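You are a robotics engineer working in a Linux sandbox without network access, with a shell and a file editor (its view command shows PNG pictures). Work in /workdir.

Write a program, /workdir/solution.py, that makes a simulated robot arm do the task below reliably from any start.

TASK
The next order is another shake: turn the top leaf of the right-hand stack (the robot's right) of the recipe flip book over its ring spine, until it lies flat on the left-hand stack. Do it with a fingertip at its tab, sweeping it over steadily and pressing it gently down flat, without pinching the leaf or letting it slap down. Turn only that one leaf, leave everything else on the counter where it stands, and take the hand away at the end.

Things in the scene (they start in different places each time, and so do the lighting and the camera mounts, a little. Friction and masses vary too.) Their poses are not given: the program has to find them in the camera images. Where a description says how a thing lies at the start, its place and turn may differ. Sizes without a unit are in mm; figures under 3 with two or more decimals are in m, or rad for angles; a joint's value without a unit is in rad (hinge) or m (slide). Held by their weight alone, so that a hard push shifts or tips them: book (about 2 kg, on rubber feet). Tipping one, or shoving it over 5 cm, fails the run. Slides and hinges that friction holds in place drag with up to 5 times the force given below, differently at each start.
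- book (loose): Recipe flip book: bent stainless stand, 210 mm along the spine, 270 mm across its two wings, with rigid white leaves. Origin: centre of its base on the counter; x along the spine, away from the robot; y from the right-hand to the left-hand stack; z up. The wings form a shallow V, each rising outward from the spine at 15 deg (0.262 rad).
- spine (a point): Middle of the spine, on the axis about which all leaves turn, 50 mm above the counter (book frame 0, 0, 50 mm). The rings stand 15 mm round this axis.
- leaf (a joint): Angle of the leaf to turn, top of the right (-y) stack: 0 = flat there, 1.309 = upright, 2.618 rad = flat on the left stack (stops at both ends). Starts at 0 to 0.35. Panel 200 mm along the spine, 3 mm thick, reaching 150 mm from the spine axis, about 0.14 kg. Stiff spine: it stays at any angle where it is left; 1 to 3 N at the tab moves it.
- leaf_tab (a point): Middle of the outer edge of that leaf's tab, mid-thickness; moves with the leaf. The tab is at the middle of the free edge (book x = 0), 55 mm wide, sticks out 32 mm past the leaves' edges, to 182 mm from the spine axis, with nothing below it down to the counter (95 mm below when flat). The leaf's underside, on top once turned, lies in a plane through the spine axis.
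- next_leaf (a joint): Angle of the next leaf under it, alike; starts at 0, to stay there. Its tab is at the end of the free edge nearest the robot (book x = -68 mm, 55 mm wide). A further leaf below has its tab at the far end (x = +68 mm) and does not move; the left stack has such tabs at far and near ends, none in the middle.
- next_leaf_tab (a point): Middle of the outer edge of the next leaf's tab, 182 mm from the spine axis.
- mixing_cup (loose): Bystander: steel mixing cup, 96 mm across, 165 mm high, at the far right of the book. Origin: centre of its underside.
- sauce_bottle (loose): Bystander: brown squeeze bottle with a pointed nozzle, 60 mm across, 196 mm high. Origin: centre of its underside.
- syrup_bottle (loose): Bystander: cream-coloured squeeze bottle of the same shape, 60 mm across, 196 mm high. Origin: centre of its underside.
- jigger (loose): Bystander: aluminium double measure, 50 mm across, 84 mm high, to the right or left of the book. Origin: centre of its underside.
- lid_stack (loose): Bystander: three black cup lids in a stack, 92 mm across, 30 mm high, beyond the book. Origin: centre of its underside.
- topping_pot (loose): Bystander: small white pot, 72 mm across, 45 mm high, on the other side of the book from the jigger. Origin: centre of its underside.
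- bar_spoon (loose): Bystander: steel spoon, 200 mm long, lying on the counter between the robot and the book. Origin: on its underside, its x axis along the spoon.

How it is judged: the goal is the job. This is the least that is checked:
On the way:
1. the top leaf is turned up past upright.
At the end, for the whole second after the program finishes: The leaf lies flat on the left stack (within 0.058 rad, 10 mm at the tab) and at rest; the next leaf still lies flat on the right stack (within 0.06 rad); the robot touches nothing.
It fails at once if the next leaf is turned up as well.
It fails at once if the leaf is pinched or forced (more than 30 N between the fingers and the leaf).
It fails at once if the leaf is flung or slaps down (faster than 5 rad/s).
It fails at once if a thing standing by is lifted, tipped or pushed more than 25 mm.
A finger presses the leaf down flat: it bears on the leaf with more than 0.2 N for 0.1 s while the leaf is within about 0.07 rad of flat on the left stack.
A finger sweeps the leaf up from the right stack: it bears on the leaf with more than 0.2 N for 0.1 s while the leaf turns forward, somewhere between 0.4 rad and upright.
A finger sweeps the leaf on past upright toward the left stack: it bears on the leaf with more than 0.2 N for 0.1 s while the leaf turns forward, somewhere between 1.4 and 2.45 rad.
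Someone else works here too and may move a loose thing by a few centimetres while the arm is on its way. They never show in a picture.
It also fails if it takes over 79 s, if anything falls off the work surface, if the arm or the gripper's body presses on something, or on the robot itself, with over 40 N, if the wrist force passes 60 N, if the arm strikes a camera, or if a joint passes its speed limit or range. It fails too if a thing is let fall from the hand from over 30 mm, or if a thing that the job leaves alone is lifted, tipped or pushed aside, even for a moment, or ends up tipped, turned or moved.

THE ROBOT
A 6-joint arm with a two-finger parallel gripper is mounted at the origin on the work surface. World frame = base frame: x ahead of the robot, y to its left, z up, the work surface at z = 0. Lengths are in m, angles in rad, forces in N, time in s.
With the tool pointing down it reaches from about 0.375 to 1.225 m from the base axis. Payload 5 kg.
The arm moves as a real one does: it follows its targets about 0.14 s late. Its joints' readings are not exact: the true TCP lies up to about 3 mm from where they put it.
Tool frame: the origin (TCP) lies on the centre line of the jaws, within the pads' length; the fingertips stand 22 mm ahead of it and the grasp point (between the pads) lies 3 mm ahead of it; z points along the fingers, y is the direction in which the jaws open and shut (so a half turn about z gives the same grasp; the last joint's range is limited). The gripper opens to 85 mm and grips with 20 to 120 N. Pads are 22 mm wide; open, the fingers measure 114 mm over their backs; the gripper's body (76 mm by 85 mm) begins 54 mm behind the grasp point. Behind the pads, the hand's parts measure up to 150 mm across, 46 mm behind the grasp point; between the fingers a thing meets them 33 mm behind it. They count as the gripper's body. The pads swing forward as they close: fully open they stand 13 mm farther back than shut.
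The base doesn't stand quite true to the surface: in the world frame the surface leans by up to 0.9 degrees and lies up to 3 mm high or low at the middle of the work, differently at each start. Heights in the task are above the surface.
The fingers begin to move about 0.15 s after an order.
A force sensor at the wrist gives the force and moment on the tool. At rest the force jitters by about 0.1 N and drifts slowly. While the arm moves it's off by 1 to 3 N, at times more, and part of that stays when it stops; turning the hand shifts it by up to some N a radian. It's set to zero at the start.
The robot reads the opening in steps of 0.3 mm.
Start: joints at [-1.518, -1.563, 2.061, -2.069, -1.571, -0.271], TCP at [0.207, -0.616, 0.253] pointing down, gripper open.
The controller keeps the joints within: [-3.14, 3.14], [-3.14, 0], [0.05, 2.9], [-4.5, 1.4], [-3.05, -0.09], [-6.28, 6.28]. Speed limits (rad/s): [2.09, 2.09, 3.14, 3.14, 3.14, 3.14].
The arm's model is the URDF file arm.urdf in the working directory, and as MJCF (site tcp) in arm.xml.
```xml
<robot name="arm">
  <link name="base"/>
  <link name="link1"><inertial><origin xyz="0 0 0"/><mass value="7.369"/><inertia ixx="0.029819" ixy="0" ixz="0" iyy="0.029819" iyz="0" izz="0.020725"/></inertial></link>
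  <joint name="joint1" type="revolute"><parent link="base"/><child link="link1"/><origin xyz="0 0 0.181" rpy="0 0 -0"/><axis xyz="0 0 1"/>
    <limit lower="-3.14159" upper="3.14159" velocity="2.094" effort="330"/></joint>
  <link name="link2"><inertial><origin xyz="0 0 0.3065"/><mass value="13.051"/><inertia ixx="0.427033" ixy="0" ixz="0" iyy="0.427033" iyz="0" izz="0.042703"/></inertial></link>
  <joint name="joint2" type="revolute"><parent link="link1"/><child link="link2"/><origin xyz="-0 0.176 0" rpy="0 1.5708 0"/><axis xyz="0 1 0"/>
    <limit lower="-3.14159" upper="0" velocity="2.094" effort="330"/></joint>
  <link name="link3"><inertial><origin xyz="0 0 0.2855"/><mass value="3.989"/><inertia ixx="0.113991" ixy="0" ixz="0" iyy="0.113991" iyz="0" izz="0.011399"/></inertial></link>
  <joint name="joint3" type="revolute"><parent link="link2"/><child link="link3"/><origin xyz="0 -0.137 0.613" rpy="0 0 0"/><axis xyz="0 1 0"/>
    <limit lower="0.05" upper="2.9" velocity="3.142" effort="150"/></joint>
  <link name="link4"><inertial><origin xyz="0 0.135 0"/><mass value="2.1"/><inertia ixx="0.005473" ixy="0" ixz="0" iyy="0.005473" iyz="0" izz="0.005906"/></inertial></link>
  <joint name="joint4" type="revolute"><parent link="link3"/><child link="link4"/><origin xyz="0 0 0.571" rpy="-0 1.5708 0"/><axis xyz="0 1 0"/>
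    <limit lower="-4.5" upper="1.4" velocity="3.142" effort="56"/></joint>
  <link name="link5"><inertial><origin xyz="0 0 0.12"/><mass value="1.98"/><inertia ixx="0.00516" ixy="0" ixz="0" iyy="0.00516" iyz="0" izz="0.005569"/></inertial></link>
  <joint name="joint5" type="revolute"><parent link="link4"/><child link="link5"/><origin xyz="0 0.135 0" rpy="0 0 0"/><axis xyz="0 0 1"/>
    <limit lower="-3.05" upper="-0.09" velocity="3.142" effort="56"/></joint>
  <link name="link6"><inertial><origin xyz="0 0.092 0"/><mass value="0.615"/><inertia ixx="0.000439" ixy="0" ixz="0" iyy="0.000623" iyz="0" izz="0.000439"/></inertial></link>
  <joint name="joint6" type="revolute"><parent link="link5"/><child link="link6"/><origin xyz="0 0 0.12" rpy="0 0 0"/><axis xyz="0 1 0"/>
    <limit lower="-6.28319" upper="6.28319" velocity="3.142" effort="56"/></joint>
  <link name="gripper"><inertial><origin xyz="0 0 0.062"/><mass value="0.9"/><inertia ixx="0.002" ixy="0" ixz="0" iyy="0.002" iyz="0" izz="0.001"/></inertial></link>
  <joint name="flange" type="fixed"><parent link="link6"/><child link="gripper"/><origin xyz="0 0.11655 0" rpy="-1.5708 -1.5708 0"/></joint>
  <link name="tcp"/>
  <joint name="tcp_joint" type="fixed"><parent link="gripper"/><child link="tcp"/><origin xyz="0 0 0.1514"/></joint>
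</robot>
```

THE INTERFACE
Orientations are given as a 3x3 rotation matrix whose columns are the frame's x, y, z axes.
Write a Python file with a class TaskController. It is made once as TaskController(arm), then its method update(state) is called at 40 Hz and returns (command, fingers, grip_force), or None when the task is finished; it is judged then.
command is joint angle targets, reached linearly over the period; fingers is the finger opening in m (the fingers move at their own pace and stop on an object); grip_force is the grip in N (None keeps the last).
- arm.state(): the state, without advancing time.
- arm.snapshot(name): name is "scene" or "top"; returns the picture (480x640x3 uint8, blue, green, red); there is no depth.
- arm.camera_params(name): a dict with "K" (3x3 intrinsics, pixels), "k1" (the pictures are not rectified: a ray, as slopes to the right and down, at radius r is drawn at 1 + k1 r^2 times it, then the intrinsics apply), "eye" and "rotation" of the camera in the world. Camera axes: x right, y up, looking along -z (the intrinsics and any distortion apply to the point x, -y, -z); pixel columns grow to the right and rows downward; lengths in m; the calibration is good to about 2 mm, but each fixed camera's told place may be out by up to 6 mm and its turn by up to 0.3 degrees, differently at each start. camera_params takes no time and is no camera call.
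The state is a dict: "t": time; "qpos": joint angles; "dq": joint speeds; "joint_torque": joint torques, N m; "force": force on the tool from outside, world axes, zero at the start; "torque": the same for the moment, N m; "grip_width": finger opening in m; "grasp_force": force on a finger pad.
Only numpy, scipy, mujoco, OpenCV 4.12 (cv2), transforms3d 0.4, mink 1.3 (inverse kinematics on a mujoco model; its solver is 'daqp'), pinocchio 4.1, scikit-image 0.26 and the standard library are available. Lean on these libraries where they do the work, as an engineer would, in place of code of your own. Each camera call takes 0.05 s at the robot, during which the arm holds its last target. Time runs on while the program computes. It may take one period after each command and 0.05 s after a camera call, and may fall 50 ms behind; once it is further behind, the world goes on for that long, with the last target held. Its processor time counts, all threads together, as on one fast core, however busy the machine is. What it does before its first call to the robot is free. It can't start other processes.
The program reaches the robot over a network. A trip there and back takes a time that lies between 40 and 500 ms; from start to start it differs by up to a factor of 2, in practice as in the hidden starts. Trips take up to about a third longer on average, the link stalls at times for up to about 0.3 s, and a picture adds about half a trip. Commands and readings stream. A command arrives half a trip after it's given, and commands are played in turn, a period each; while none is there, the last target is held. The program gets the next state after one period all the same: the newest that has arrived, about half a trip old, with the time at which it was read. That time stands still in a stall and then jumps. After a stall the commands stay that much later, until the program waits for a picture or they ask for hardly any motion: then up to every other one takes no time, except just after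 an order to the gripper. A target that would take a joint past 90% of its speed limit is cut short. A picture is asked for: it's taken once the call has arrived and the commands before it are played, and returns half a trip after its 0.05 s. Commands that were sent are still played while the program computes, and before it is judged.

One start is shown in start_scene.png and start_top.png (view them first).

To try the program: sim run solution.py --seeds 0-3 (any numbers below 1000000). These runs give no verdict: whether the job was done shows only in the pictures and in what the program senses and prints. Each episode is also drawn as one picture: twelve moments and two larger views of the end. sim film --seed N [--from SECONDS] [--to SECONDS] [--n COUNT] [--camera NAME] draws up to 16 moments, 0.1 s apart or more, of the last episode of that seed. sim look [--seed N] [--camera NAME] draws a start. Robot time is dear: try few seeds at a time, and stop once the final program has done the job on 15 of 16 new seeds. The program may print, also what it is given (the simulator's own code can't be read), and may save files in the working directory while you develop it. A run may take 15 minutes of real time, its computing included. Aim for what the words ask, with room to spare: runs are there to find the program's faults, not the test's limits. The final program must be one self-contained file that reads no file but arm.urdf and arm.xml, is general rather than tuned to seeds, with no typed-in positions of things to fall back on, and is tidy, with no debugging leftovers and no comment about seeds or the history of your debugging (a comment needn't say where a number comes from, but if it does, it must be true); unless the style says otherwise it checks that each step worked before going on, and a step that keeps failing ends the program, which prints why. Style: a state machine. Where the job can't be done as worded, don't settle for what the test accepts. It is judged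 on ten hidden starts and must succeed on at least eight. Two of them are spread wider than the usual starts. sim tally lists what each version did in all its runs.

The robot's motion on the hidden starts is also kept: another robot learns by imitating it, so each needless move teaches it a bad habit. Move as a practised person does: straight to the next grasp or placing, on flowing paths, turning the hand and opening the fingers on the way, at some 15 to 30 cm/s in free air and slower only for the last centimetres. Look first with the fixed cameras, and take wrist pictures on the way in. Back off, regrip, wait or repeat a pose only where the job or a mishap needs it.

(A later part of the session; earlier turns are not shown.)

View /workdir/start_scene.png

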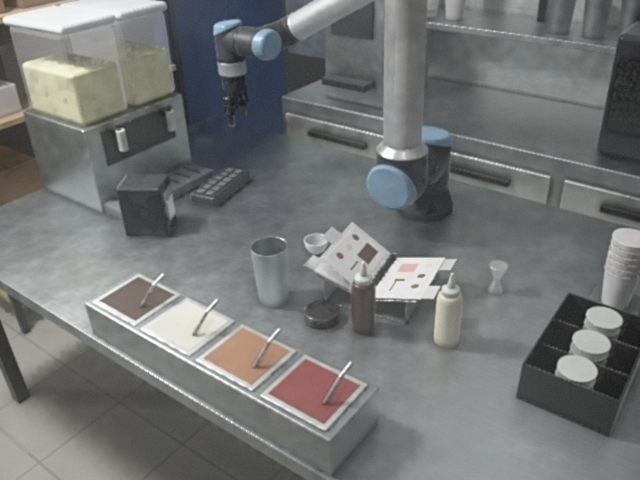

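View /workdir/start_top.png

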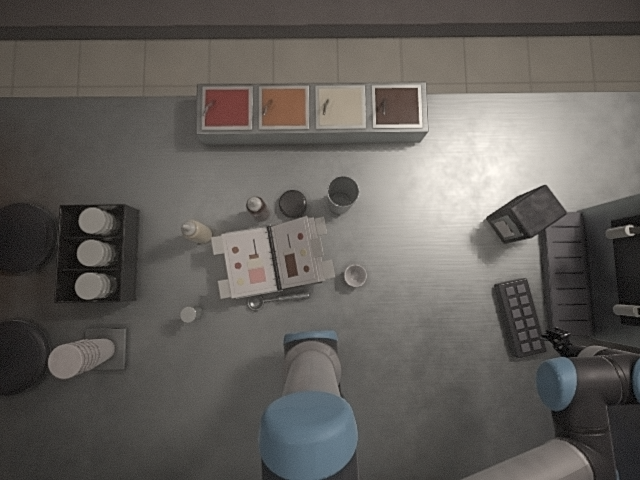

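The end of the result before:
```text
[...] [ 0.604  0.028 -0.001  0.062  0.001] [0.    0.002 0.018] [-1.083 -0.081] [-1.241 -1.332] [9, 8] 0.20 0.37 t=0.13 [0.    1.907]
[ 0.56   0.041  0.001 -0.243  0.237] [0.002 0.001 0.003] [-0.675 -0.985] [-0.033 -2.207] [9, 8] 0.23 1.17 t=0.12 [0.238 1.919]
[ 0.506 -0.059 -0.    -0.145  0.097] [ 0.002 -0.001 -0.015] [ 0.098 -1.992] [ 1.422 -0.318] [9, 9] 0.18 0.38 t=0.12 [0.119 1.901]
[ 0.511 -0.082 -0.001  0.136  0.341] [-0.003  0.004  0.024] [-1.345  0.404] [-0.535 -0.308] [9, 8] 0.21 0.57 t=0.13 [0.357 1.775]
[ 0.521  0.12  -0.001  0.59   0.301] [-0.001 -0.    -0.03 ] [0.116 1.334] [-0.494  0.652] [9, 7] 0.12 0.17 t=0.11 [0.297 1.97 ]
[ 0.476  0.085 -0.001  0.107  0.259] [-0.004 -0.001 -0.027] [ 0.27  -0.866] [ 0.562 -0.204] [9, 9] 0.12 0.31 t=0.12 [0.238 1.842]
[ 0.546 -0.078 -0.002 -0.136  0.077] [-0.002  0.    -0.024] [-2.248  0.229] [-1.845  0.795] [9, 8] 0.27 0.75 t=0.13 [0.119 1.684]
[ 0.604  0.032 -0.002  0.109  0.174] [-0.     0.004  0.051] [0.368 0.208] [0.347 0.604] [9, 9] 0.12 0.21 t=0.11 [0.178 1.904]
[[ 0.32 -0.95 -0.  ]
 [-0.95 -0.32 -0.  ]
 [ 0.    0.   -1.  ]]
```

```bash
cd /workdir; cat > p2.py <<'E'


# ---------------------------------------------------------------- moving

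Pose = namedtuple("Pose", "position rotation")

# The edge of the shut fingertips that bears on the tab, in the tool frame.
FINGER_EDGE = np.array([-0.011, 0.0, 0.022])
SCOOP_SLOPE = np.radians(47)    # of the fingers against the counter, going under the tab
PRESS_SLOPE = np.radians(82)    # the same, pressing the tab down
CONTACT_RADIUS = 0.165          # half way out along the tab
STANDOFF = (0.235, 0.025)       # radius and offset from which the scoop starts
PRESS_GAP = 0.010               # above flat, where the sweep slows down into the press
PRESS_DEPTH = 0.014             # below flat, where the press gives up

FREE_SPEED = 0.28
SCOOP_SPEED = 0.10
MEET_SPEED = 0.05
SWEEP_SPEED = 0.16
PRESS_SPEED = 0.005
TURN_SPEED = 0.9
ACCELERATION = 0.5


def finger_pose(book, angle, radius, offset, slope):
    """Tool pose with the finger edge at a place relative to a leaf at this angle."""
    across = book.rotation @ [-1.0, 0.0, 0.0]
    along = book.rotation @ [0.0, np.cos(slope), -np.sin(slope)]
    rotation = np.column_stack([np.cross(across, along), across, along])
    return Pose(book.point(angle, 0.0, radius, offset) - rotation @ FINGER_EDGE, rotation)


def finger_slope(angle):
    """The hand keeps its slope until the leaf is as steep, then rights itself along the arc."""
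    return np.interp(angle, [SCOOP_SLOPE - WING_SLOPE, FLAT_LEFT - 0.15], [SCOOP_SLOPE, PRESS_SLOPE])


def contact_offset(angle):
    """While the fingers are steeper than the leaf, the tab rides on their side, above the tip."""
    return -(TAB_EDGE - CONTACT_RADIUS) * np.tan(max(finger_slope(angle) - WING_SLOPE - angle, 0))


def contact_pose(book, angle):
    """Tool pose that holds the leaf at this angle."""
    return finger_pose(book, angle, CONTACT_RADIUS, contact_offset(angle), finger_slope(angle))


def standoff_pose(book):
    return finger_pose(book, book.leaf, *STANDOFF, finger_slope(book.leaf))


class Path:
    """A tool path, built up piece by piece and run through without stopping."""

    def __init__(self, start):
        self.poses = [start]
        self.limits = [0.0]

    def add(self, pose, speed):
        self.poses.append(pose)
        self.limits.append(speed)

    def curve(self, guides, end, speed):
        """Go on to the end pose along a spline drawn toward the guide points."""
        start = self.poses[-1]
        points = np.array([start.position, *guides, end.position])
        degree = min(3, len(points) - 1)
        knots = np.pad(np.linspace(0, 1, len(points) - degree + 1), degree, mode="edge")
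        share = np.linspace(0, 1, 61)[1:]
        turn = Slerp([0, 1], Rotation.from_matrix([start.rotation, end.rotation]))
        for position, rotation in zip(BSpline(knots, points, degree)(share),
                                      turn(share ** 2 * (3 - 2 * share)).as_matrix()):
            self.add(Pose(position, rotation), speed)
        return self

    def timed(self):
        """One pose a period, from rest to rest, within the speed and acceleration limits."""
        positions = np.array([pose.position for pose in self.poses])
        rotations = Rotation.from_matrix([pose.rotation for pose in self.poses])
        turns = (rotations[:-1].inv() * rotations[1:]).magnitude()
        steps = np.maximum(np.linalg.norm(np.diff(positions, axis=0), axis=1),
                           turns * FREE_SPEED / TURN_SPEED) + 1e-9
        speeds = np.r_[self.limits[:-1], 0.0]
        for i, step in enumerate(steps):
            speeds[i + 1] = min(speeds[i + 1], np.sqrt(speeds[i] ** 2 + 2 * ACCELERATION * step))
        for i, step in reversed(list(enumerate(steps))):
            speeds[i] = min(speeds[i], np.sqrt(speeds[i + 1] ** 2 + 2 * ACCELERATION * step))
        times = np.r_[0, np.cumsum(2 * steps / (speeds[:-1] + speeds[1:]))]
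        ticks = np.clip(np.arange(-2 * PERIOD, times[-1] + 4 * PERIOD, PERIOD), 0, times[-1])
        track = np.column_stack([np.interp(ticks, times, axis) for axis in positions.T])
        track = gaussian_filter1d(track, 1.5, axis=0, mode="nearest")
        return deque(map(Pose, track, Slerp(times, rotations)(ticks).as_matrix()))


def approach_path(start, book):
    """To the standoff beside the tab, coming down on it from above the things standing by."""
    end = standoff_pose(book)
    guide = end.position + 0.2 * (start.position - end.position)
    guide[2] = max(start.position[2], end.position[2])
    return Path(start).curve([guide], end, FREE_SPEED)


def sweep_path(start, book):
    """Scoop round the tab's edge, carry it over the spine and ease it down past flat."""
    slope, touch = finger_slope(book.leaf), contact_offset(book.leaf)
    *guides, below = (finger_pose(book, book.leaf, radius, touch - gap, slope) for radius, gap in (
        (TAB_EDGE + 0.025, 0.0), (CONTACT_RADIUS + 0.015, 0.015), (CONTACT_RADIUS, 0.015),
        (CONTACT_RADIUS, 0.006)))
    path = Path(start).curve([guide.position for guide in guides], below, SCOOP_SPEED)
    press_from = FLAT_LEFT - PRESS_GAP / CONTACT_RADIUS
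    for angle in np.linspace(min(book.leaf, press_from), press_from, 120, endpoint=False):
        path.add(contact_pose(book, angle), min(SWEEP_SPEED,
                                                MEET_SPEED + 0.5 * abs(angle - book.leaf),
                                                PRESS_SPEED + 0.7 * (press_from - angle)))
    for angle in np.linspace(press_from, FLAT_LEFT + PRESS_DEPTH / CONTACT_RADIUS, 25):
        path.add(contact_pose(book, angle), PRESS_SPEED)
    return path


class Kinematics:
    """Forward and inverse kinematics; the inverse follows on from its last answer."""

    def __init__(self):
        model = mujoco.MjModel.from_xml_path("arm.xml")
        self.measured = mink.Configuration(model)
        self.commanded = mink.Configuration(model)
        self.task = mink.FrameTask("tcp", "site", position_cost=1.0, orientation_cost=0.3)
        self.limits = [mink.ConfigurationLimit(model, min_distance_from_limits=0.02)]

    def pose(self, joints):
        self.measured.update(joints)
        frame = self.measured.get_transform_frame_to_world("tcp", "site")
        return Pose(frame.translation(), frame.rotation().as_matrix())

    def solve(self, pose):
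        self.task.set_target(mink.SE3.from_rotation_and_translation(
            mink.SO3.from_matrix(pose.rotation), pose.position))
        for _ in range(2):
            velocity = mink.solve_ik(self.commanded, [self.task], PERIOD, "daqp", damping=1e-6,
                                     limits=self.limits)
            self.commanded.integrate_inplace(velocity, PERIOD)
        return self.commanded.q
E
cat > p3x.py <<'E'

import pickle
class TaskController:
    def __init__(s, arm):
        s.arm=arm; s.F=BookFinder(); s.K=Kinematics(); s.g=None; s.log=[]; s.pics={}; s.ph=0
    def snap(s,n,tag,shift=np.zeros(2)):
        im,c=s.arm.snapshot(n),s.arm.camera_params(n); s.pics[tag,n]=(im,c); return View(im,c,shift)
    def run(s):
        V={n:s.snap(n,0) for n in('top','scene')}; b=s.F.locate(V); print(np.round(b,4))
        s.ph=1; yield from approach_path(s.p,b).timed()
        v={'top':s.snap('top',1,V['top'].shift)}
        b2=s.F.refine(b,v)
        if b2 is None:
            print('moved'); V={'top':v['top'],'scene':s.snap('scene',1)}; b2=s.F.locate(V)
        print(np.round(np.array(b2)-b,4)); b=b2
        s.ph=2; h=[]; n=b.normal(FLAT_LEFT); e=contact_pose(b,FLAT_LEFT).position
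        for p in sweep_path(s.p,b).timed():
            yield p
            gap=(e-s.K.pose(s.st['qpos']).position)@n; f=-s.st['force']@n
            if gap<.016:
                h.append(f)
                if len(h)>8 and f>np.median(h[:12])+4: print('stop',gap,f); break
            if np.linalg.norm(s.st['force'])>18: print('over'); break
        s.ph=3
        for i in range(25): yield s.p
        s.ph=4
        yield from Path(s.p).curve([],Pose(s.p.position+[0,0,.14],s.p.rotation),.28).timed()
        for n in V: s.snap(n,2)
        pickle.dump(dict(log=s.log,pics=s.pics,b=tuple(b),sh={n:V[n].shift for n in V}),open('data/r_%d.pkl'%(V['top'].camera['eye'][0]*1e7),'wb'))
    def update(s,st):
        s.st=st
        if s.g is None: s.K.commanded.update(st['qpos']); s.p=s.K.pose(st['qpos']); s.g=s.run()
        p=next(s.g,None)
        if p is None: return None
        s.p=p; s.log.append(np.r_[st['t'],s.ph,p.position,s.K.pose(st['qpos']).position,st['force'],st['torque'],st['qpos']])
        return s.K.solve(p),0.0,20
E
cat p1.py p2.py p3x.py > probe.py; sim run probe.py --seeds 0-2; python -c "import matplotlib"
```

```text
seed 0: ran (14.82 s, 0.08 s of it while the program computed)
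  peaks (forces smoothed over 0.04 s; joint_speed as a share of its limit): {'wrist_N': 41.79, 'joint_speed': 0.19}
  printed:
    [0.5476 0.054  0.0013 0.1768 0.274 ]
    [-0.     -0.      0.     -0.0018  0.0014]
    stop 0.0029277756598003737 7.127332324164215
seed 1: stopped at 12.34 s: the force at the wrist passed 60 N (12.34 s, 0.09 s of it while the program computed)
  peaks (forces smoothed over 0.04 s; joint_speed as a share of its limit): {'wrist_N': 60.12, 'joint_speed': 0.21}
  printed:
    [ 0.4309  0.0815 -0.0024  0.3198  0.1094]
    [-0.0001 -0.0001 -0.     -0.0011  0.0011]
    stop 0.0035385759567073015 9.954997548153948
seed 2: ran (15.96 s, 0.08 s of it while the program computed)
  peaks (forces smoothed over 0.04 s; joint_speed as a share of its limit): {'wrist_N': 54.4, 'joint_speed': 0.19}
  printed:
    [ 0.5205 -0.0141 -0.0008  0.0441  0.1963]
    [-0.     -0.     -0.     -0.0014  0.0024]
    stop 0.00228161052104592 5.842735291444116
seed 0 drawn, picture: /workdir/pics/film_15_0.png
seed 1 drawn, picture: /workdir/pics/film_15_1.png
seed 2 drawn, picture: /workdir/pics/film_15_2.png
3 run
Traceback (most recent call last):
  File "<string>", line 1, in <module>
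    import matplotlib
ModuleNotFoundError: No module named 'matplotlib'
```

```bash
cd /workdir; cat > lg.py <<'E'
import pickle,glob,numpy as np,sys
from probe import *
np.set_printoptions(precision=2,suppress=True,linewidth=200)
for f in sorted(glob.glob('data/r_*.pkl')):
    d=pickle.load(open(f,'rb')); L=np.array(d['log']); b=Book(*d['b']); print(f)
    n=b.normal(FLAT_LEFT); e=contact_pose(b,FLAT_LEFT).position
    A=np.linspace(-.2,2.8,600); C=np.array([contact_pose(b,a).position for a in A])
    for i,l in enumerate(L):
        g=(e-l[5:8])@n*1e3; a=A[np.argmin(np.linalg.norm(C-l[5:8],axis=1))]
        if i%(3 if a>2.5 else 8)==0: print('%.2f %d a=%.2f cmd %.1f gap %.1f fn %.1f fr %.1f'%(l[0],l[1],a,(e-l[2:5])@n*1e3,g,-l[8:11]@b.normal(a),l[8:11]@b.normal(a-1.571)),l[8:14])
E
python lg.py
```

View /workdir/pics/film_15_0.png

```text
data/r_3978967.pkl
0.00 1 a=0.12 cmd 326.2 gap 326.2 fn 0.0 fr 0.0 [ 0.  0.  0. -0.  0.  0.]
1.44 1 a=0.12 cmd 324.5 gap 326.2 fn -0.1 fr 0.0 [ 0.    0.03  0.1  -0.    0.    0.01]
1.62 1 a=0.12 cmd 320.2 gap 326.2 fn 0.1 fr 0.0 [-0.1  -0.09 -0.08  0.01  0.   -0.  ]
1.85 1 a=0.12 cmd 311.1 gap 326.1 fn 0.4 fr 0.2 [-0.14 -0.37 -0.25 -0.05  0.04  0.  ]
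2.05 1 a=0.12 cmd 299.1 gap 324.9 fn 0.4 fr 1.0 [-0.05 -1.06  0.03 -0.04  0.04  0.01]
2.25 1 a=0.13 cmd 286.1 gap 321.2 fn 0.3 fr 1.3 [-1.61 -1.39  0.22 -0.09  0.08 -0.01]
2.43 1 a=0.14 cmd 271.8 gap 314.0 fn -0.3 fr 0.4 [-1.44 -0.36  0.41 -0.09  0.04  0.01]
2.64 1 a=0.16 cmd 255.9 gap 302.3 fn 1.0 fr 0.4 [-0.44 -0.79 -0.72 -0.1  -0.01  0.  ]
2.79 1 a=0.18 cmd 237.7 gap 292.9 fn 2.8 fr -1.1 [-0.18 -0.19 -3.   -0.17 -0.03  0.01]
3.02 1 a=0.21 cmd 216.4 gap 276.8 fn 0.3 fr 0.6 [ 0.23 -0.7  -0.01 -0.35 -0.04  0.  ]
3.25 1 a=0.25 cmd 192.5 gap 259.3 fn 0.0 fr 0.5 [-1.17 -0.47  0.22 -0.58 -0.08  0.  ]
3.45 1 a=0.28 cmd 173.7 gap 241.7 fn -1.2 fr -0.6 [-0.33  1.13  0.68 -0.82 -0.09 -0.01]
3.65 1 a=0.31 cmd 165.5 gap 221.1 fn 1.0 fr 1.8 [ 0.42 -2.03  0.15 -1.06 -0.11 -0.02]
4.55 2 a=0.33 cmd 164.3 gap 164.8 fn -0.1 fr 0.1 [ 0.31 -0.05  0.13 -1.41 -0.05 -0.01]
4.78 2 a=0.33 cmd 154.6 gap 164.8 fn -0.2 fr 0.2 [ 0.28 -0.05  0.22 -1.42 -0.06 -0.01]
4.98 2 a=0.33 cmd 135.0 gap 164.8 fn 0.1 fr 0.1 [ 0.25 -0.13  0.02 -1.41 -0.06  0.  ]
5.17 2 a=0.33 cmd 115.3 gap 164.5 fn -0.0 fr 0.3 [ 0.17 -0.26  0.23 -1.4  -0.05 -0.01]
5.38 2 a=0.31 cmd 96.9 gap 157.1 fn 0.2 fr -0.4 [-0.23  0.22 -0.35 -1.38 -0.06  0.  ]
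5.58 2 a=0.26 cmd 90.4 gap 139.2 fn -0.9 fr -0.6 [-1.34  0.93  0.51 -1.42 -0.07 -0.  ]
5.79 2 a=0.20 cmd 100.2 gap 118.8 fn 0.4 fr -0.4 [ 0.28  0.2  -0.59 -1.42 -0.06 -0.01]
5.95 2 a=0.16 cmd 112.9 gap 103.9 fn 1.0 fr 0.2 [-0.4  -0.63 -0.85 -1.44 -0.06 -0.  ]
6.09 2 a=0.14 cmd 130.4 gap 92.9 fn 1.1 fr 0.3 [-0.91 -0.71 -0.88 -1.5  -0.07  0.01]
6.38 2 a=0.22 cmd 145.2 gap 97.9 fn 3.2 fr -0.3 [-0.07 -1.21 -2.95 -2.16 -0.11  0.  ]
6.58 2 a=0.31 cmd 154.9 gap 110.0 fn 4.1 fr 0.6 [-0.03 -2.74 -3.16 -2.18  0.05  0.16]
6.79 2 a=0.46 cmd 158.9 gap 127.1 fn 2.7 fr -0.0 [-1.34 -1.81 -1.99 -2.16  0.4   0.5 ]
6.96 2 a=0.61 cmd 157.1 gap 140.2 fn 3.0 fr 1.1 [-1.72 -3.06 -1.14 -2.18  0.37  0.47]
7.13 2 a=0.77 cmd 149.4 gap 150.7 fn 2.9 fr 1.7 [-0.27 -3.37 -0.   -2.    0.42  0.45]
7.38 2 a=1.00 cmd 136.2 gap 158.2 fn 2.7 fr 1.1 [-3.15 -3.07  0.26 -1.75  0.43  0.39]
7.58 2 a=1.19 cmd 117.7 gap 157.6 fn 3.4 fr 3.0 [-1.09 -3.74  2.59 -1.51  0.4   0.32]
7.78 2 a=1.37 cmd 94.7 gap 151.6 fn 1.6 fr 0.8 [-2.6  -1.63  0.87 -1.27  0.38  0.24]
7.97 2 a=1.55 cmd 67.9 gap 140.5 fn 3.4 fr 1.7 [-1.84 -2.94  2.49 -1.02  0.36  0.21]
8.18 2 a=1.75 cmd 39.5 gap 122.8 fn 2.9 fr 1.7 [-1.36 -1.92  2.75 -0.79  0.31  0.15]
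8.32 2 a=1.89 cmd 22.2 gap 106.8 fn 2.1 fr 1.6 [-1.62 -0.94  2.54 -0.62  0.35  0.13]
8.59 2 a=2.15 cmd 14.6 gap 72.7 fn 0.8 fr -0.5 [-0.42 -0.95  0.24 -0.45  0.39  0.11]
8.79 2 a=2.34 cmd 11.5 gap 44.7 fn 2.5 fr 0.3 [-0.5  -1.08  2.27 -0.48  0.2   0.05]
8.99 2 a=2.46 cmd 9.6 gap 25.3 fn 1.5 fr -1.4 [-0.84 -1.91  0.84 -0.75 -0.06 -0.01]
9.18 2 a=2.51 cmd 8.6 gap 17.4 fn 1.0 fr -1.8 [-0.04 -2.09  0.3  -0.76  0.07  0.02]
9.25 2 a=2.52 cmd 8.3 gap 15.2 fn 1.1 fr -1.5 [ 0.04 -1.78  0.53 -0.77  0.07  0.01]
9.31 2 a=2.53 cmd 7.9 gap 13.9 fn 1.5 fr -1.7 [-0.05 -2.15  0.86 -0.78  0.07  0.02]
9.38 2 a=2.54 cmd 7.5 gap 12.7 fn 1.8 fr -1.5 [-0.61 -2.07  1.21 -0.76  0.09  0.02]
9.47 2 a=2.55 cmd 7.1 gap 11.5 fn 1.6 fr -1.6 [-0.22 -2.02  0.98 -0.75  0.12  0.03]
9.56 2 a=2.55 cmd 6.8 gap 10.5 fn 1.8 fr -1.8 [-0.3  -2.28  1.11 -0.73  0.1   0.02]
9.62 2 a=2.55 cmd 6.4 gap 10.1 fn 1.5 fr -1.7 [-0.57 -2.09  0.92 -0.73  0.1   0.02]
9.62 2 a=2.55 cmd 6.0 gap 10.1 fn 1.5 fr -1.7 [-0.57 -2.09  0.92 -0.73  0.1   0.02]
9.79 2 a=2.56 cmd 5.6 gap 9.0 fn 1.8 fr -1.7 [-0.53 -2.15  1.18 -0.74  0.12  0.03]
9.87 2 a=2.56 cmd 5.3 gap 8.7 fn 1.5 fr -1.5 [-0.56 -1.92  0.95 -0.75  0.12  0.02]
9.93 2 a=2.57 cmd 4.9 gap 8.4 fn 1.5 fr -1.9 [-0.69 -2.34  0.84 -0.76  0.11  0.03]
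10.00 2 a=2.57 cmd 4.5 gap 8.0 fn 1.7 fr -1.6 [-0.65 -2.06  1.17 -0.75  0.12  0.04]
10.02 2 a=2.57 cmd 4.1 gap 7.9 fn 1.6 fr -1.6 [-0.65 -2.03  1.08 -0.76  0.12  0.03]
10.08 2 a=2.57 cmd 3.8 gap 7.6 fn 1.6 fr -1.7 [-0.46 -2.1   1.03 -0.74  0.11  0.02]
10.22 2 a=2.57 cmd 3.4 gap 6.9 fn 1.5 fr -1.9 [-0.36 -2.3   0.84 -0.75  0.12  0.03]
10.28 2 a=2.58 cmd 3.0 gap 6.6 fn 1.5 fr -1.8 [-0.34 -2.17  0.85 -0.76  0.11  0.02]
10.36 2 a=2.58 cmd 2.6 gap 6.2 fn 1.6 fr -1.9 [-0.24 -2.3   0.96 -0.74  0.1   0.02]
10.43 2 a=2.58 cmd 2.3 gap 5.9 fn 1.5 fr -1.8 [-0.51 -2.15  0.94 -0.73  0.11  0.02]
10.50 2 a=2.58 cmd 1.9 gap 5.5 fn 1.5 fr -1.7 [-0.56 -2.11  0.98 -0.75  0.11  0.02]
10.60 2 a=2.59 cmd 1.5 gap 5.0 fn 1.5 fr -1.7 [-0.55 -2.13  0.98 -0.76  0.12  0.03]
10.68 2 a=2.59 cmd 1.1 gap 4.6 fn 1.3 fr -1.5 [-0.31 -1.87  0.82 -0.75  0.12  0.03]
10.76 2 a=2.59 cmd 0.8 gap 4.2 fn 1.3 fr -1.5 [-0.22 -1.83  0.85 -0.74  0.12  0.02]
10.82 2 a=2.59 cmd 0.4 gap 3.9 fn 1.7 fr -1.8 [-0.21 -2.25  1.15 -0.72  0.11  0.03]
10.89 2 a=2.59 cmd 0.0 gap 3.5 fn 1.8 fr -1.7 [-0.4  -2.19  1.29 -0.73  0.1   0.03]
10.99 2 a=2.60 cmd -0.4 gap 3.0 fn 1.6 fr -2.0 [-0.05 -2.32  0.98 -0.74  0.11  0.02]
11.06 2 a=2.60 cmd -0.7 gap 2.7 fn 1.7 fr -1.9 [-0.39 -2.28  1.13 -0.75  0.11  0.03]
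11.13 2 a=2.60 cmd -1.1 gap 2.4 fn 4.2 fr -1.8 [-1.   -2.93  3.5  -0.88  0.31  0.05]
11.21 3 a=2.60 cmd -1.1 gap 2.1 fn 9.4 fr -1.5 [-3.34 -4.14  8.65 -0.94  1.01  0.17]
11.28 3 a=2.60 cmd -1.1 gap 1.9 fn 14.6 fr -0.5 [-6.35 -4.74 13.94 -1.01  1.79  0.28]
11.36 3 a=2.61 cmd -1.1 gap 1.7 fn 20.0 fr -0.6 [-9.11 -6.28 19.09 -1.04  2.61  0.41]
11.43 3 a=2.61 cmd -1.1 gap 1.5 fn 25.6 fr 0.8 [-11.66  -6.52  24.88  -1.02   3.4    0.53]
11.51 3 a=2.61 cmd -1.1 gap 1.2 fn 31.3 fr 1.3 [-14.66  -7.72  30.49  -1.01   4.25   0.68]
11.59 3 a=2.61 cmd -1.1 gap 1.0 fn 37.4 fr 2.3 [-17.82  -8.57  36.66  -1.     5.19   0.81]
11.66 3 a=2.61 cmd -1.1 gap 0.8 fn 41.5 fr 4.3 [-20.25  -7.54  41.18  -0.52   5.87   0.91]
11.73 3 a=2.61 cmd -1.1 gap 0.5 fn 44.9 fr 7.3 [-21.97  -5.61  45.23   0.23   6.42   0.99]
11.77 4 a=2.61 cmd -1.0 gap 0.4 fn 46.1 fr 8.4 [-22.63  -4.92  46.73   0.45   6.61   1.02]
11.82 4 a=2.61 cmd 0.1 gap 0.3 fn 47.4 fr 8.9 [-23.36  -4.82  48.11   0.64   6.83   1.05]
11.95 4 a=2.61 cmd 3.1 gap 0.3 fn 48.2 fr 9.5 [-23.78  -4.49  48.97   0.74   6.97   1.06]
12.03 4 a=2.61 cmd 8.9 gap 0.3 fn 48.0 fr 9.5 [-23.84  -4.44  48.82   0.73   7.     1.07]
12.07 4 a=2.61 cmd 17.5 gap 0.3 fn 47.9 fr 9.4 [-23.85  -4.48  48.73   0.74   6.99   1.06]
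12.18 4 a=2.61 cmd 28.8 gap 0.3 fn 48.0 fr 9.5 [-23.82  -4.42  48.85   0.74   6.99   1.07]
12.26 4 a=2.61 cmd 42.8 gap 0.3 fn 48.2 fr 9.4 [-23.87  -4.57  48.96   0.75   6.99   1.07]
12.33 4 a=2.61 cmd 59.5 gap 0.3 fn 47.7 fr 9.4 [-23.62  -4.46  48.49   0.72   6.96   1.07]
12.42 4 a=2.61 cmd 77.4 gap 0.4 fn 42.5 fr 5.8 [-21.01  -6.41  42.51  -0.14   6.16   0.94]
12.49 4 a=2.61 cmd 93.5 gap 1.4 fn 22.3 fr -5.5 [ -8.23 -11.59  20.04  -2.32   2.51   0.4 ]
12.55 4 a=2.60 cmd 106.9 gap 2.8 fn -0.7 fr -0.8 [ 0.33 -0.53 -0.92 -0.24 -0.02  0.01]
12.62 4 a=2.58 cmd 117.6 gap 6.6 fn -0.1 fr -1.3 [-0.38 -1.21 -0.44 -0.29  0.   -0.  ]
12.65 4 a=2.56 cmd 125.6 gap 8.5 fn 0.0 fr -0.6 [ 0.14 -0.54 -0.18 -0.3   0.    0.01]
12.72 4 a=2.53 cmd 130.8 gap 15.4 fn 0.1 fr -0.7 [ 0.87 -0.7  -0.14 -0.29 -0.    0.  ]
12.96 4 a=2.31 cmd 134.1 gap 57.8 fn 0.5 fr -1.1 [ 0.54 -1.18 -0.13 -0.28 -0.01 -0.01]
data/r_4044613.pkl
0.00 1 a=0.11 cmd 327.4 gap 327.4 fn 0.0 fr 0.0 [ 0.  0.  0. -0. -0.  0.]
1.12 1 a=0.11 cmd 325.8 gap 327.4 fn -0.1 fr -0.1 [-0.04  0.12  0.02 -0.    0.02 -0.  ]
1.29 1 a=0.11 cmd 322.0 gap 327.4 fn 0.1 fr 0.3 [-0.21 -0.31  0.05 -0.03  0.01 -0.01]
1.50 1 a=0.11 cmd 314.2 gap 326.2 fn -0.0 fr -0.6 [-0.07  0.54 -0.18 -0.01  0.02  0.  ]
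1.68 1 a=0.12 cmd 304.1 gap 323.5 fn 0.5 fr 0.4 [-1.06 -0.73 -0.32 -0.09  0.1   0.  ]
1.90 1 a=0.13 cmd 293.5 gap 316.4 fn 0.3 fr 0.8 [ 0.11 -0.8   0.02 -0.09  0.06  0.  ]
2.09 1 a=0.14 cmd 282.3 gap 308.5 fn 0.2 fr 0.1 [-0.65 -0.32 -0.14 -0.14  0.08  0.  ]
2.31 1 a=0.17 cmd 270.3 gap 298.1 fn -2.2 fr -0.6 [-0.46  1.35  1.75 -0.13 -0.03  0.  ]
2.49 1 a=0.19 cmd 257.5 gap 288.1 fn 0.3 fr -0.8 [-1.69  0.25 -0.63 -0.23 -0.04  0.01]
2.67 1 a=0.21 cmd 243.5 gap 277.5 fn 0.3 fr -0.6 [ 0.42  0.44 -0.51 -0.35 -0.07  0.  ]
2.90 1 a=0.24 cmd 227.8 gap 263.6 fn -0.3 fr 1.4 [ 0.55 -1.04  0.94 -0.52 -0.12  0.01]
3.11 1 a=0.27 cmd 209.8 gap 249.5 fn -0.8 fr -1.1 [ 1.4   1.6   0.17 -0.72 -0.16 -0.  ]
3.30 1 a=0.31 cmd 192.2 gap 235.3 fn 0.5 fr 0.9 [ 0.28 -1.    0.07 -0.92 -0.18  0.01]
3.51 1 a=0.34 cmd 180.2 gap 217.7 fn 0.6 fr -0.7 [ 1.2   0.46 -0.84 -1.12 -0.23 -0.01]
3.71 1 a=0.37 cmd 176.8 gap 199.5 fn 0.3 fr 1.3 [ 0.29 -1.19  0.5  -1.27 -0.3  -0.05]
4.42 2 a=0.40 cmd 174.3 gap 176.7 fn -0.2 fr 0.2 [ 0.05 -0.05  0.27 -1.38 -0.26 -0.01]
4.62 2 a=0.40 cmd 159.3 gap 176.7 fn 0.0 fr 0.4 [-0.04 -0.31  0.21 -1.39 -0.25  0.  ]
4.83 2 a=0.39 cmd 139.3 gap 175.0 fn -0.2 fr 0.5 [ 0.12 -0.23  0.46 -1.35 -0.24  0.  ]
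5.02 2 a=0.37 cmd 119.7 gap 164.0 fn 0.1 fr 0.9 [ 0.53 -0.72  0.48 -1.36 -0.25  0.  ]
5.18 2 a=0.33 cmd 102.3 gap 149.7 fn 0.9 fr 1.2 [-0.2  -1.59 -0.06 -1.38 -0.23  0.  ]
5.41 2 a=0.27 cmd 105.3 gap 128.8 fn 0.1 fr -0.8 [-0.56  0.53 -0.5  -1.39 -0.25 -0.  ]
5.62 2 a=0.22 cmd 114.6 gap 108.7 fn -0.0 fr 0.2 [-0.36 -0.19  0.1  -1.46 -0.26 -0.01]
5.78 2 a=0.23 cmd 128.3 gap 102.3 fn 0.3 fr 0.3 [-0.   -0.46 -0.15 -1.41 -0.25  0.01]
6.02 2 a=0.31 cmd 143.4 gap 110.5 fn 1.7 fr 0.5 [ 0.22 -1.32 -1.19 -2.   -0.35  0.  ]
6.20 2 a=0.40 cmd 153.9 gap 121.1 fn 2.2 fr 3.6 [-0.65 -4.41  0.49 -2.17 -0.16  0.24]
6.41 2 a=0.56 cmd 158.7 gap 136.6 fn 2.6 fr 2.5 [-0.31 -3.71  0.02 -2.02 -0.23  0.12]
6.62 2 a=0.75 cmd 157.7 gap 149.8 fn 1.9 fr 2.4 [-0.25 -2.99  0.98 -1.83 -0.21  0.11]
6.81 2 a=0.93 cmd 150.8 gap 156.9 fn 3.4 fr 2.7 [ 0.38 -4.13  1.27 -1.65 -0.15  0.12]
7.02 2 a=1.13 cmd 138.3 gap 158.6 fn 2.2 fr 3.0 [-0.26 -2.78  2.54 -1.43 -0.14  0.07]
7.20 2 a=1.30 cmd 120.6 gap 154.8 fn 2.0 fr 2.6 [-0.68 -2.15  2.55 -1.22 -0.1   0.08]
7.41 2 a=1.49 cmd 98.2 gap 144.6 fn 0.1 fr 2.8 [-0.78  0.24  2.76 -0.92 -0.06  0.05]
7.62 2 a=1.69 cmd 71.8 gap 129.3 fn 1.6 fr 1.2 [-0.4  -1.17  1.71 -0.8  -0.01  0.06]
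7.81 2 a=1.87 cmd 43.1 gap 109.9 fn 0.9 fr 1.7 [ 0.43  0.24  1.89 -0.62  0.03  0.05]
8.03 2 a=2.08 cmd 23.8 gap 83.3 fn 0.5 fr 0.7 [-0.81  0.03  0.85 -0.46  0.12  0.06]
8.20 2 a=2.25 cmd 15.3 gap 58.9 fn 1.2 fr 2.3 [-2.12  0.8   2.27 -0.32  0.19  0.06]
8.42 2 a=2.42 cmd 11.8 gap 32.1 fn 1.3 fr -0.6 [-0.07 -1.17  0.88 -0.64 -0.17 -0.01]
8.62 2 a=2.50 cmd 9.8 gap 19.1 fn 0.9 fr -2.0 [ 0.31 -2.2   0.05 -0.63 -0.09  0.01]
8.68 2 a=2.52 cmd 9.4 gap 16.6 fn 0.7 fr -1.5 [ 0.14 -1.64  0.15 -0.63 -0.07  0.01]
8.76 2 a=2.53 cmd 9.0 gap 14.5 fn 0.9 fr -0.8 [ 0.96 -0.97  0.59 -0.63 -0.06 -0.  ]
8.84 2 a=2.54 cmd 8.6 gap 12.9 fn 0.9 fr -0.9 [-0.22 -1.21  0.53 -0.63 -0.03  0.01]
8.92 2 a=2.54 cmd 8.3 gap 11.9 fn 1.4 fr -0.9 [-0.3  -1.38  1.07 -0.63  0.01  0.02]
8.98 2 a=2.55 cmd 7.9 gap 11.1 fn 1.6 fr -1.1 [-0.34 -1.67  1.18 -0.63  0.    0.02]
9.02 2 a=2.55 cmd 7.5 gap 10.7 fn 1.4 fr -1.0 [-0.34 -1.49  1.04 -0.62  0.01  0.02]
9.08 2 a=2.55 cmd 7.2 gap 10.1 fn 1.4 fr -1.1 [-0.66 -1.67  0.99 -0.61  0.01  0.01]
9.17 2 a=2.56 cmd 6.8 gap 9.6 fn 1.2 fr -1.1 [-0.12 -1.45  0.77 -0.63 -0.    0.  ]
9.28 2 a=2.56 cmd 6.4 gap 9.0 fn 1.6 fr -0.8 [-0.21 -1.29  1.24 -0.62  0.01  0.02]
9.36 2 a=2.56 cmd 6.0 gap 8.6 fn 1.2 fr -0.8 [-0.   -1.11  0.9  -0.62  0.01  0.02]
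9.43 2 a=2.57 cmd 5.7 gap 8.2 fn 1.3 fr -0.9 [-0.13 -1.28  1.02 -0.61  0.01  0.03]
9.45 2 a=2.57 cmd 5.3 gap 8.1 fn 1.3 fr -0.9 [-0.17 -1.29  0.96 -0.61  0.02  0.02]
9.58 2 a=2.57 cmd 4.9 gap 7.5 fn 1.2 fr -1.1 [-0.09 -1.46  0.83 -0.64  0.01  0.02]
9.67 2 a=2.57 cmd 4.5 gap 7.0 fn 1.5 fr -1.3 [-0.25 -1.72  1.05 -0.61  0.01  0.01]
9.74 2 a=2.58 cmd 4.2 gap 6.7 fn 1.2 fr -1.2 [-0.29 -1.56  0.84 -0.62  0.01  0.01]
9.82 2 a=2.58 cmd 3.8 gap 6.3 fn 1.2 fr -1.1 [ 0.03 -1.44  0.79 -0.6   0.    0.01]
9.88 2 a=2.58 cmd 3.4 gap 6.0 fn 1.3 fr -1.0 [-0.19 -1.37  0.98 -0.62  0.    0.01]
9.97 2 a=2.58 cmd 3.0 gap 5.6 fn 1.2 fr -1.1 [-0.57 -1.51  0.84 -0.62  0.01  0.01]
10.04 2 a=2.58 cmd 2.7 gap 5.2 fn 1.2 fr -0.9 [-0.33 -1.25  0.91 -0.61  0.01  0.02]
10.12 2 a=2.59 cmd 2.3 gap 4.8 fn 1.2 fr -1.0 [ 0.2  -1.32  0.89 -0.61  0.01  0.02]
10.16 2 a=2.59 cmd 1.9 gap 4.6 fn 1.1 fr -0.6 [-0.08 -0.96  0.88 -0.61  0.    0.01]
10.27 2 a=2.59 cmd 1.5 gap 4.1 fn 1.1 fr -1.0 [-0.23 -1.35  0.76 -0.62 -0.01  0.02]
10.35 2 a=2.59 cmd 1.2 gap 3.6 fn 1.2 fr -1.3 [-0.05 -1.65  0.83 -0.62 -0.    0.02]
10.38 2 a=2.59 cmd 0.8 gap 3.5 fn 1.2 fr -1.0 [-0.2  -1.39  0.91 -0.62  0.    0.01]
10.46 2 a=2.60 cmd 0.4 gap 3.1 fn 3.4 fr -1.1 [-0.46 -2.16  2.96 -0.77  0.14  0.05]
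10.57 3 a=2.60 cmd 0.4 gap 2.8 fn 10.5 fr -0.6 [-3.81 -4.2   9.93 -1.    1.12  0.21]
10.62 3 a=2.60 cmd 0.4 gap 2.6 fn 14.6 fr -0.2 [-5.51 -5.21 14.   -1.12  1.69  0.3 ]
10.68 3 a=2.60 cmd 0.4 gap 2.4 fn 18.9 fr 0.3 [-7.31 -6.2  18.23 -1.24  2.29  0.39]
10.78 3 a=2.60 cmd 0.4 gap 2.2 fn 25.3 fr 1.2 [-10.89  -7.68  24.67  -1.36   3.24   0.53]
10.86 3 a=2.60 cmd 0.4 gap 2.0 fn 31.4 fr 2.1 [-13.77  -9.05  30.77  -1.5    4.14   0.68]
10.94 3 a=2.61 cmd 0.4 gap 1.8 fn 36.4 fr 2.6 [-16.28 -10.19  35.76  -1.6    4.94   0.8 ]
11.02 3 a=2.61 cmd 0.4 gap 1.7 fn 38.0 fr 2.8 [-17.28 -10.59  37.41  -1.65   5.25   0.84]
11.06 3 a=2.61 cmd 0.4 gap 1.7 fn 35.5 fr 3.4 [-14.12  -8.8   35.1   -1.24   4.36   0.69]
11.17 4 a=2.61 cmd 0.5 gap 1.7 fn 36.0 fr 3.4 [-15.2   -9.16  35.62  -1.33   4.56   0.73]
11.24 4 a=2.61 cmd 1.7 gap 1.7 fn 36.0 fr 3.3 [-15.1   -9.18  35.58  -1.32   4.58   0.74]
11.32 4 a=2.61 cmd 4.6 gap 1.7 fn 36.0 fr 3.3 [-15.25  -9.27  35.61  -1.33   4.58   0.73]
11.36 4 a=2.61 cmd 10.4 gap 1.7 fn 36.1 fr 3.4 [-15.24  -9.16  35.68  -1.34   4.57   0.72]
11.47 4 a=2.61 cmd 19.0 gap 1.7 fn 36.1 fr 3.4 [-15.28  -9.18  35.66  -1.34   4.58   0.73]
11.53 4 a=2.61 cmd 30.3 gap 1.7 fn 35.4 fr 3.1 [-14.89  -9.23  34.96  -1.36   4.47   0.71]
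11.62 4 a=2.60 cmd 44.4 gap 2.0 fn 28.0 fr 0.7 [-11.7   -9.09  27.16  -1.65   3.47   0.57]
11.68 4 a=2.60 cmd 61.0 gap 2.5 fn 14.6 fr -4.1 [-5.41 -8.99 12.98 -2.15  1.6   0.3 ]
11.75 4 a=2.59 cmd 78.9 gap 4.3 fn -0.4 fr -0.9 [ 0.15 -0.76 -0.64 -0.27 -0.02  0.  ]
11.83 4 a=2.56 cmd 95.0 gap 9.3 fn -0.8 fr -0.7 [-0.59 -0.52 -1.01 -0.28 -0.05 -0.02]
11.91 4 a=2.52 cmd 108.5 gap 16.9 fn 0.0 fr -0.3 [ 0.94 -0.11 -0.1  -0.27 -0.04 -0.01]
12.02 4 a=2.43 cmd 122.1 gap 32.6 fn -1.2 fr -1.7 [-0.1  -1.05 -1.77 -0.3  -0.05  0.  ]
12.18 4 a=2.27 cmd 134.7 gap 66.8 fn 0.6 fr 0.2 [ 0.83 -0.07  0.62 -0.26 -0.04  0.01]
```

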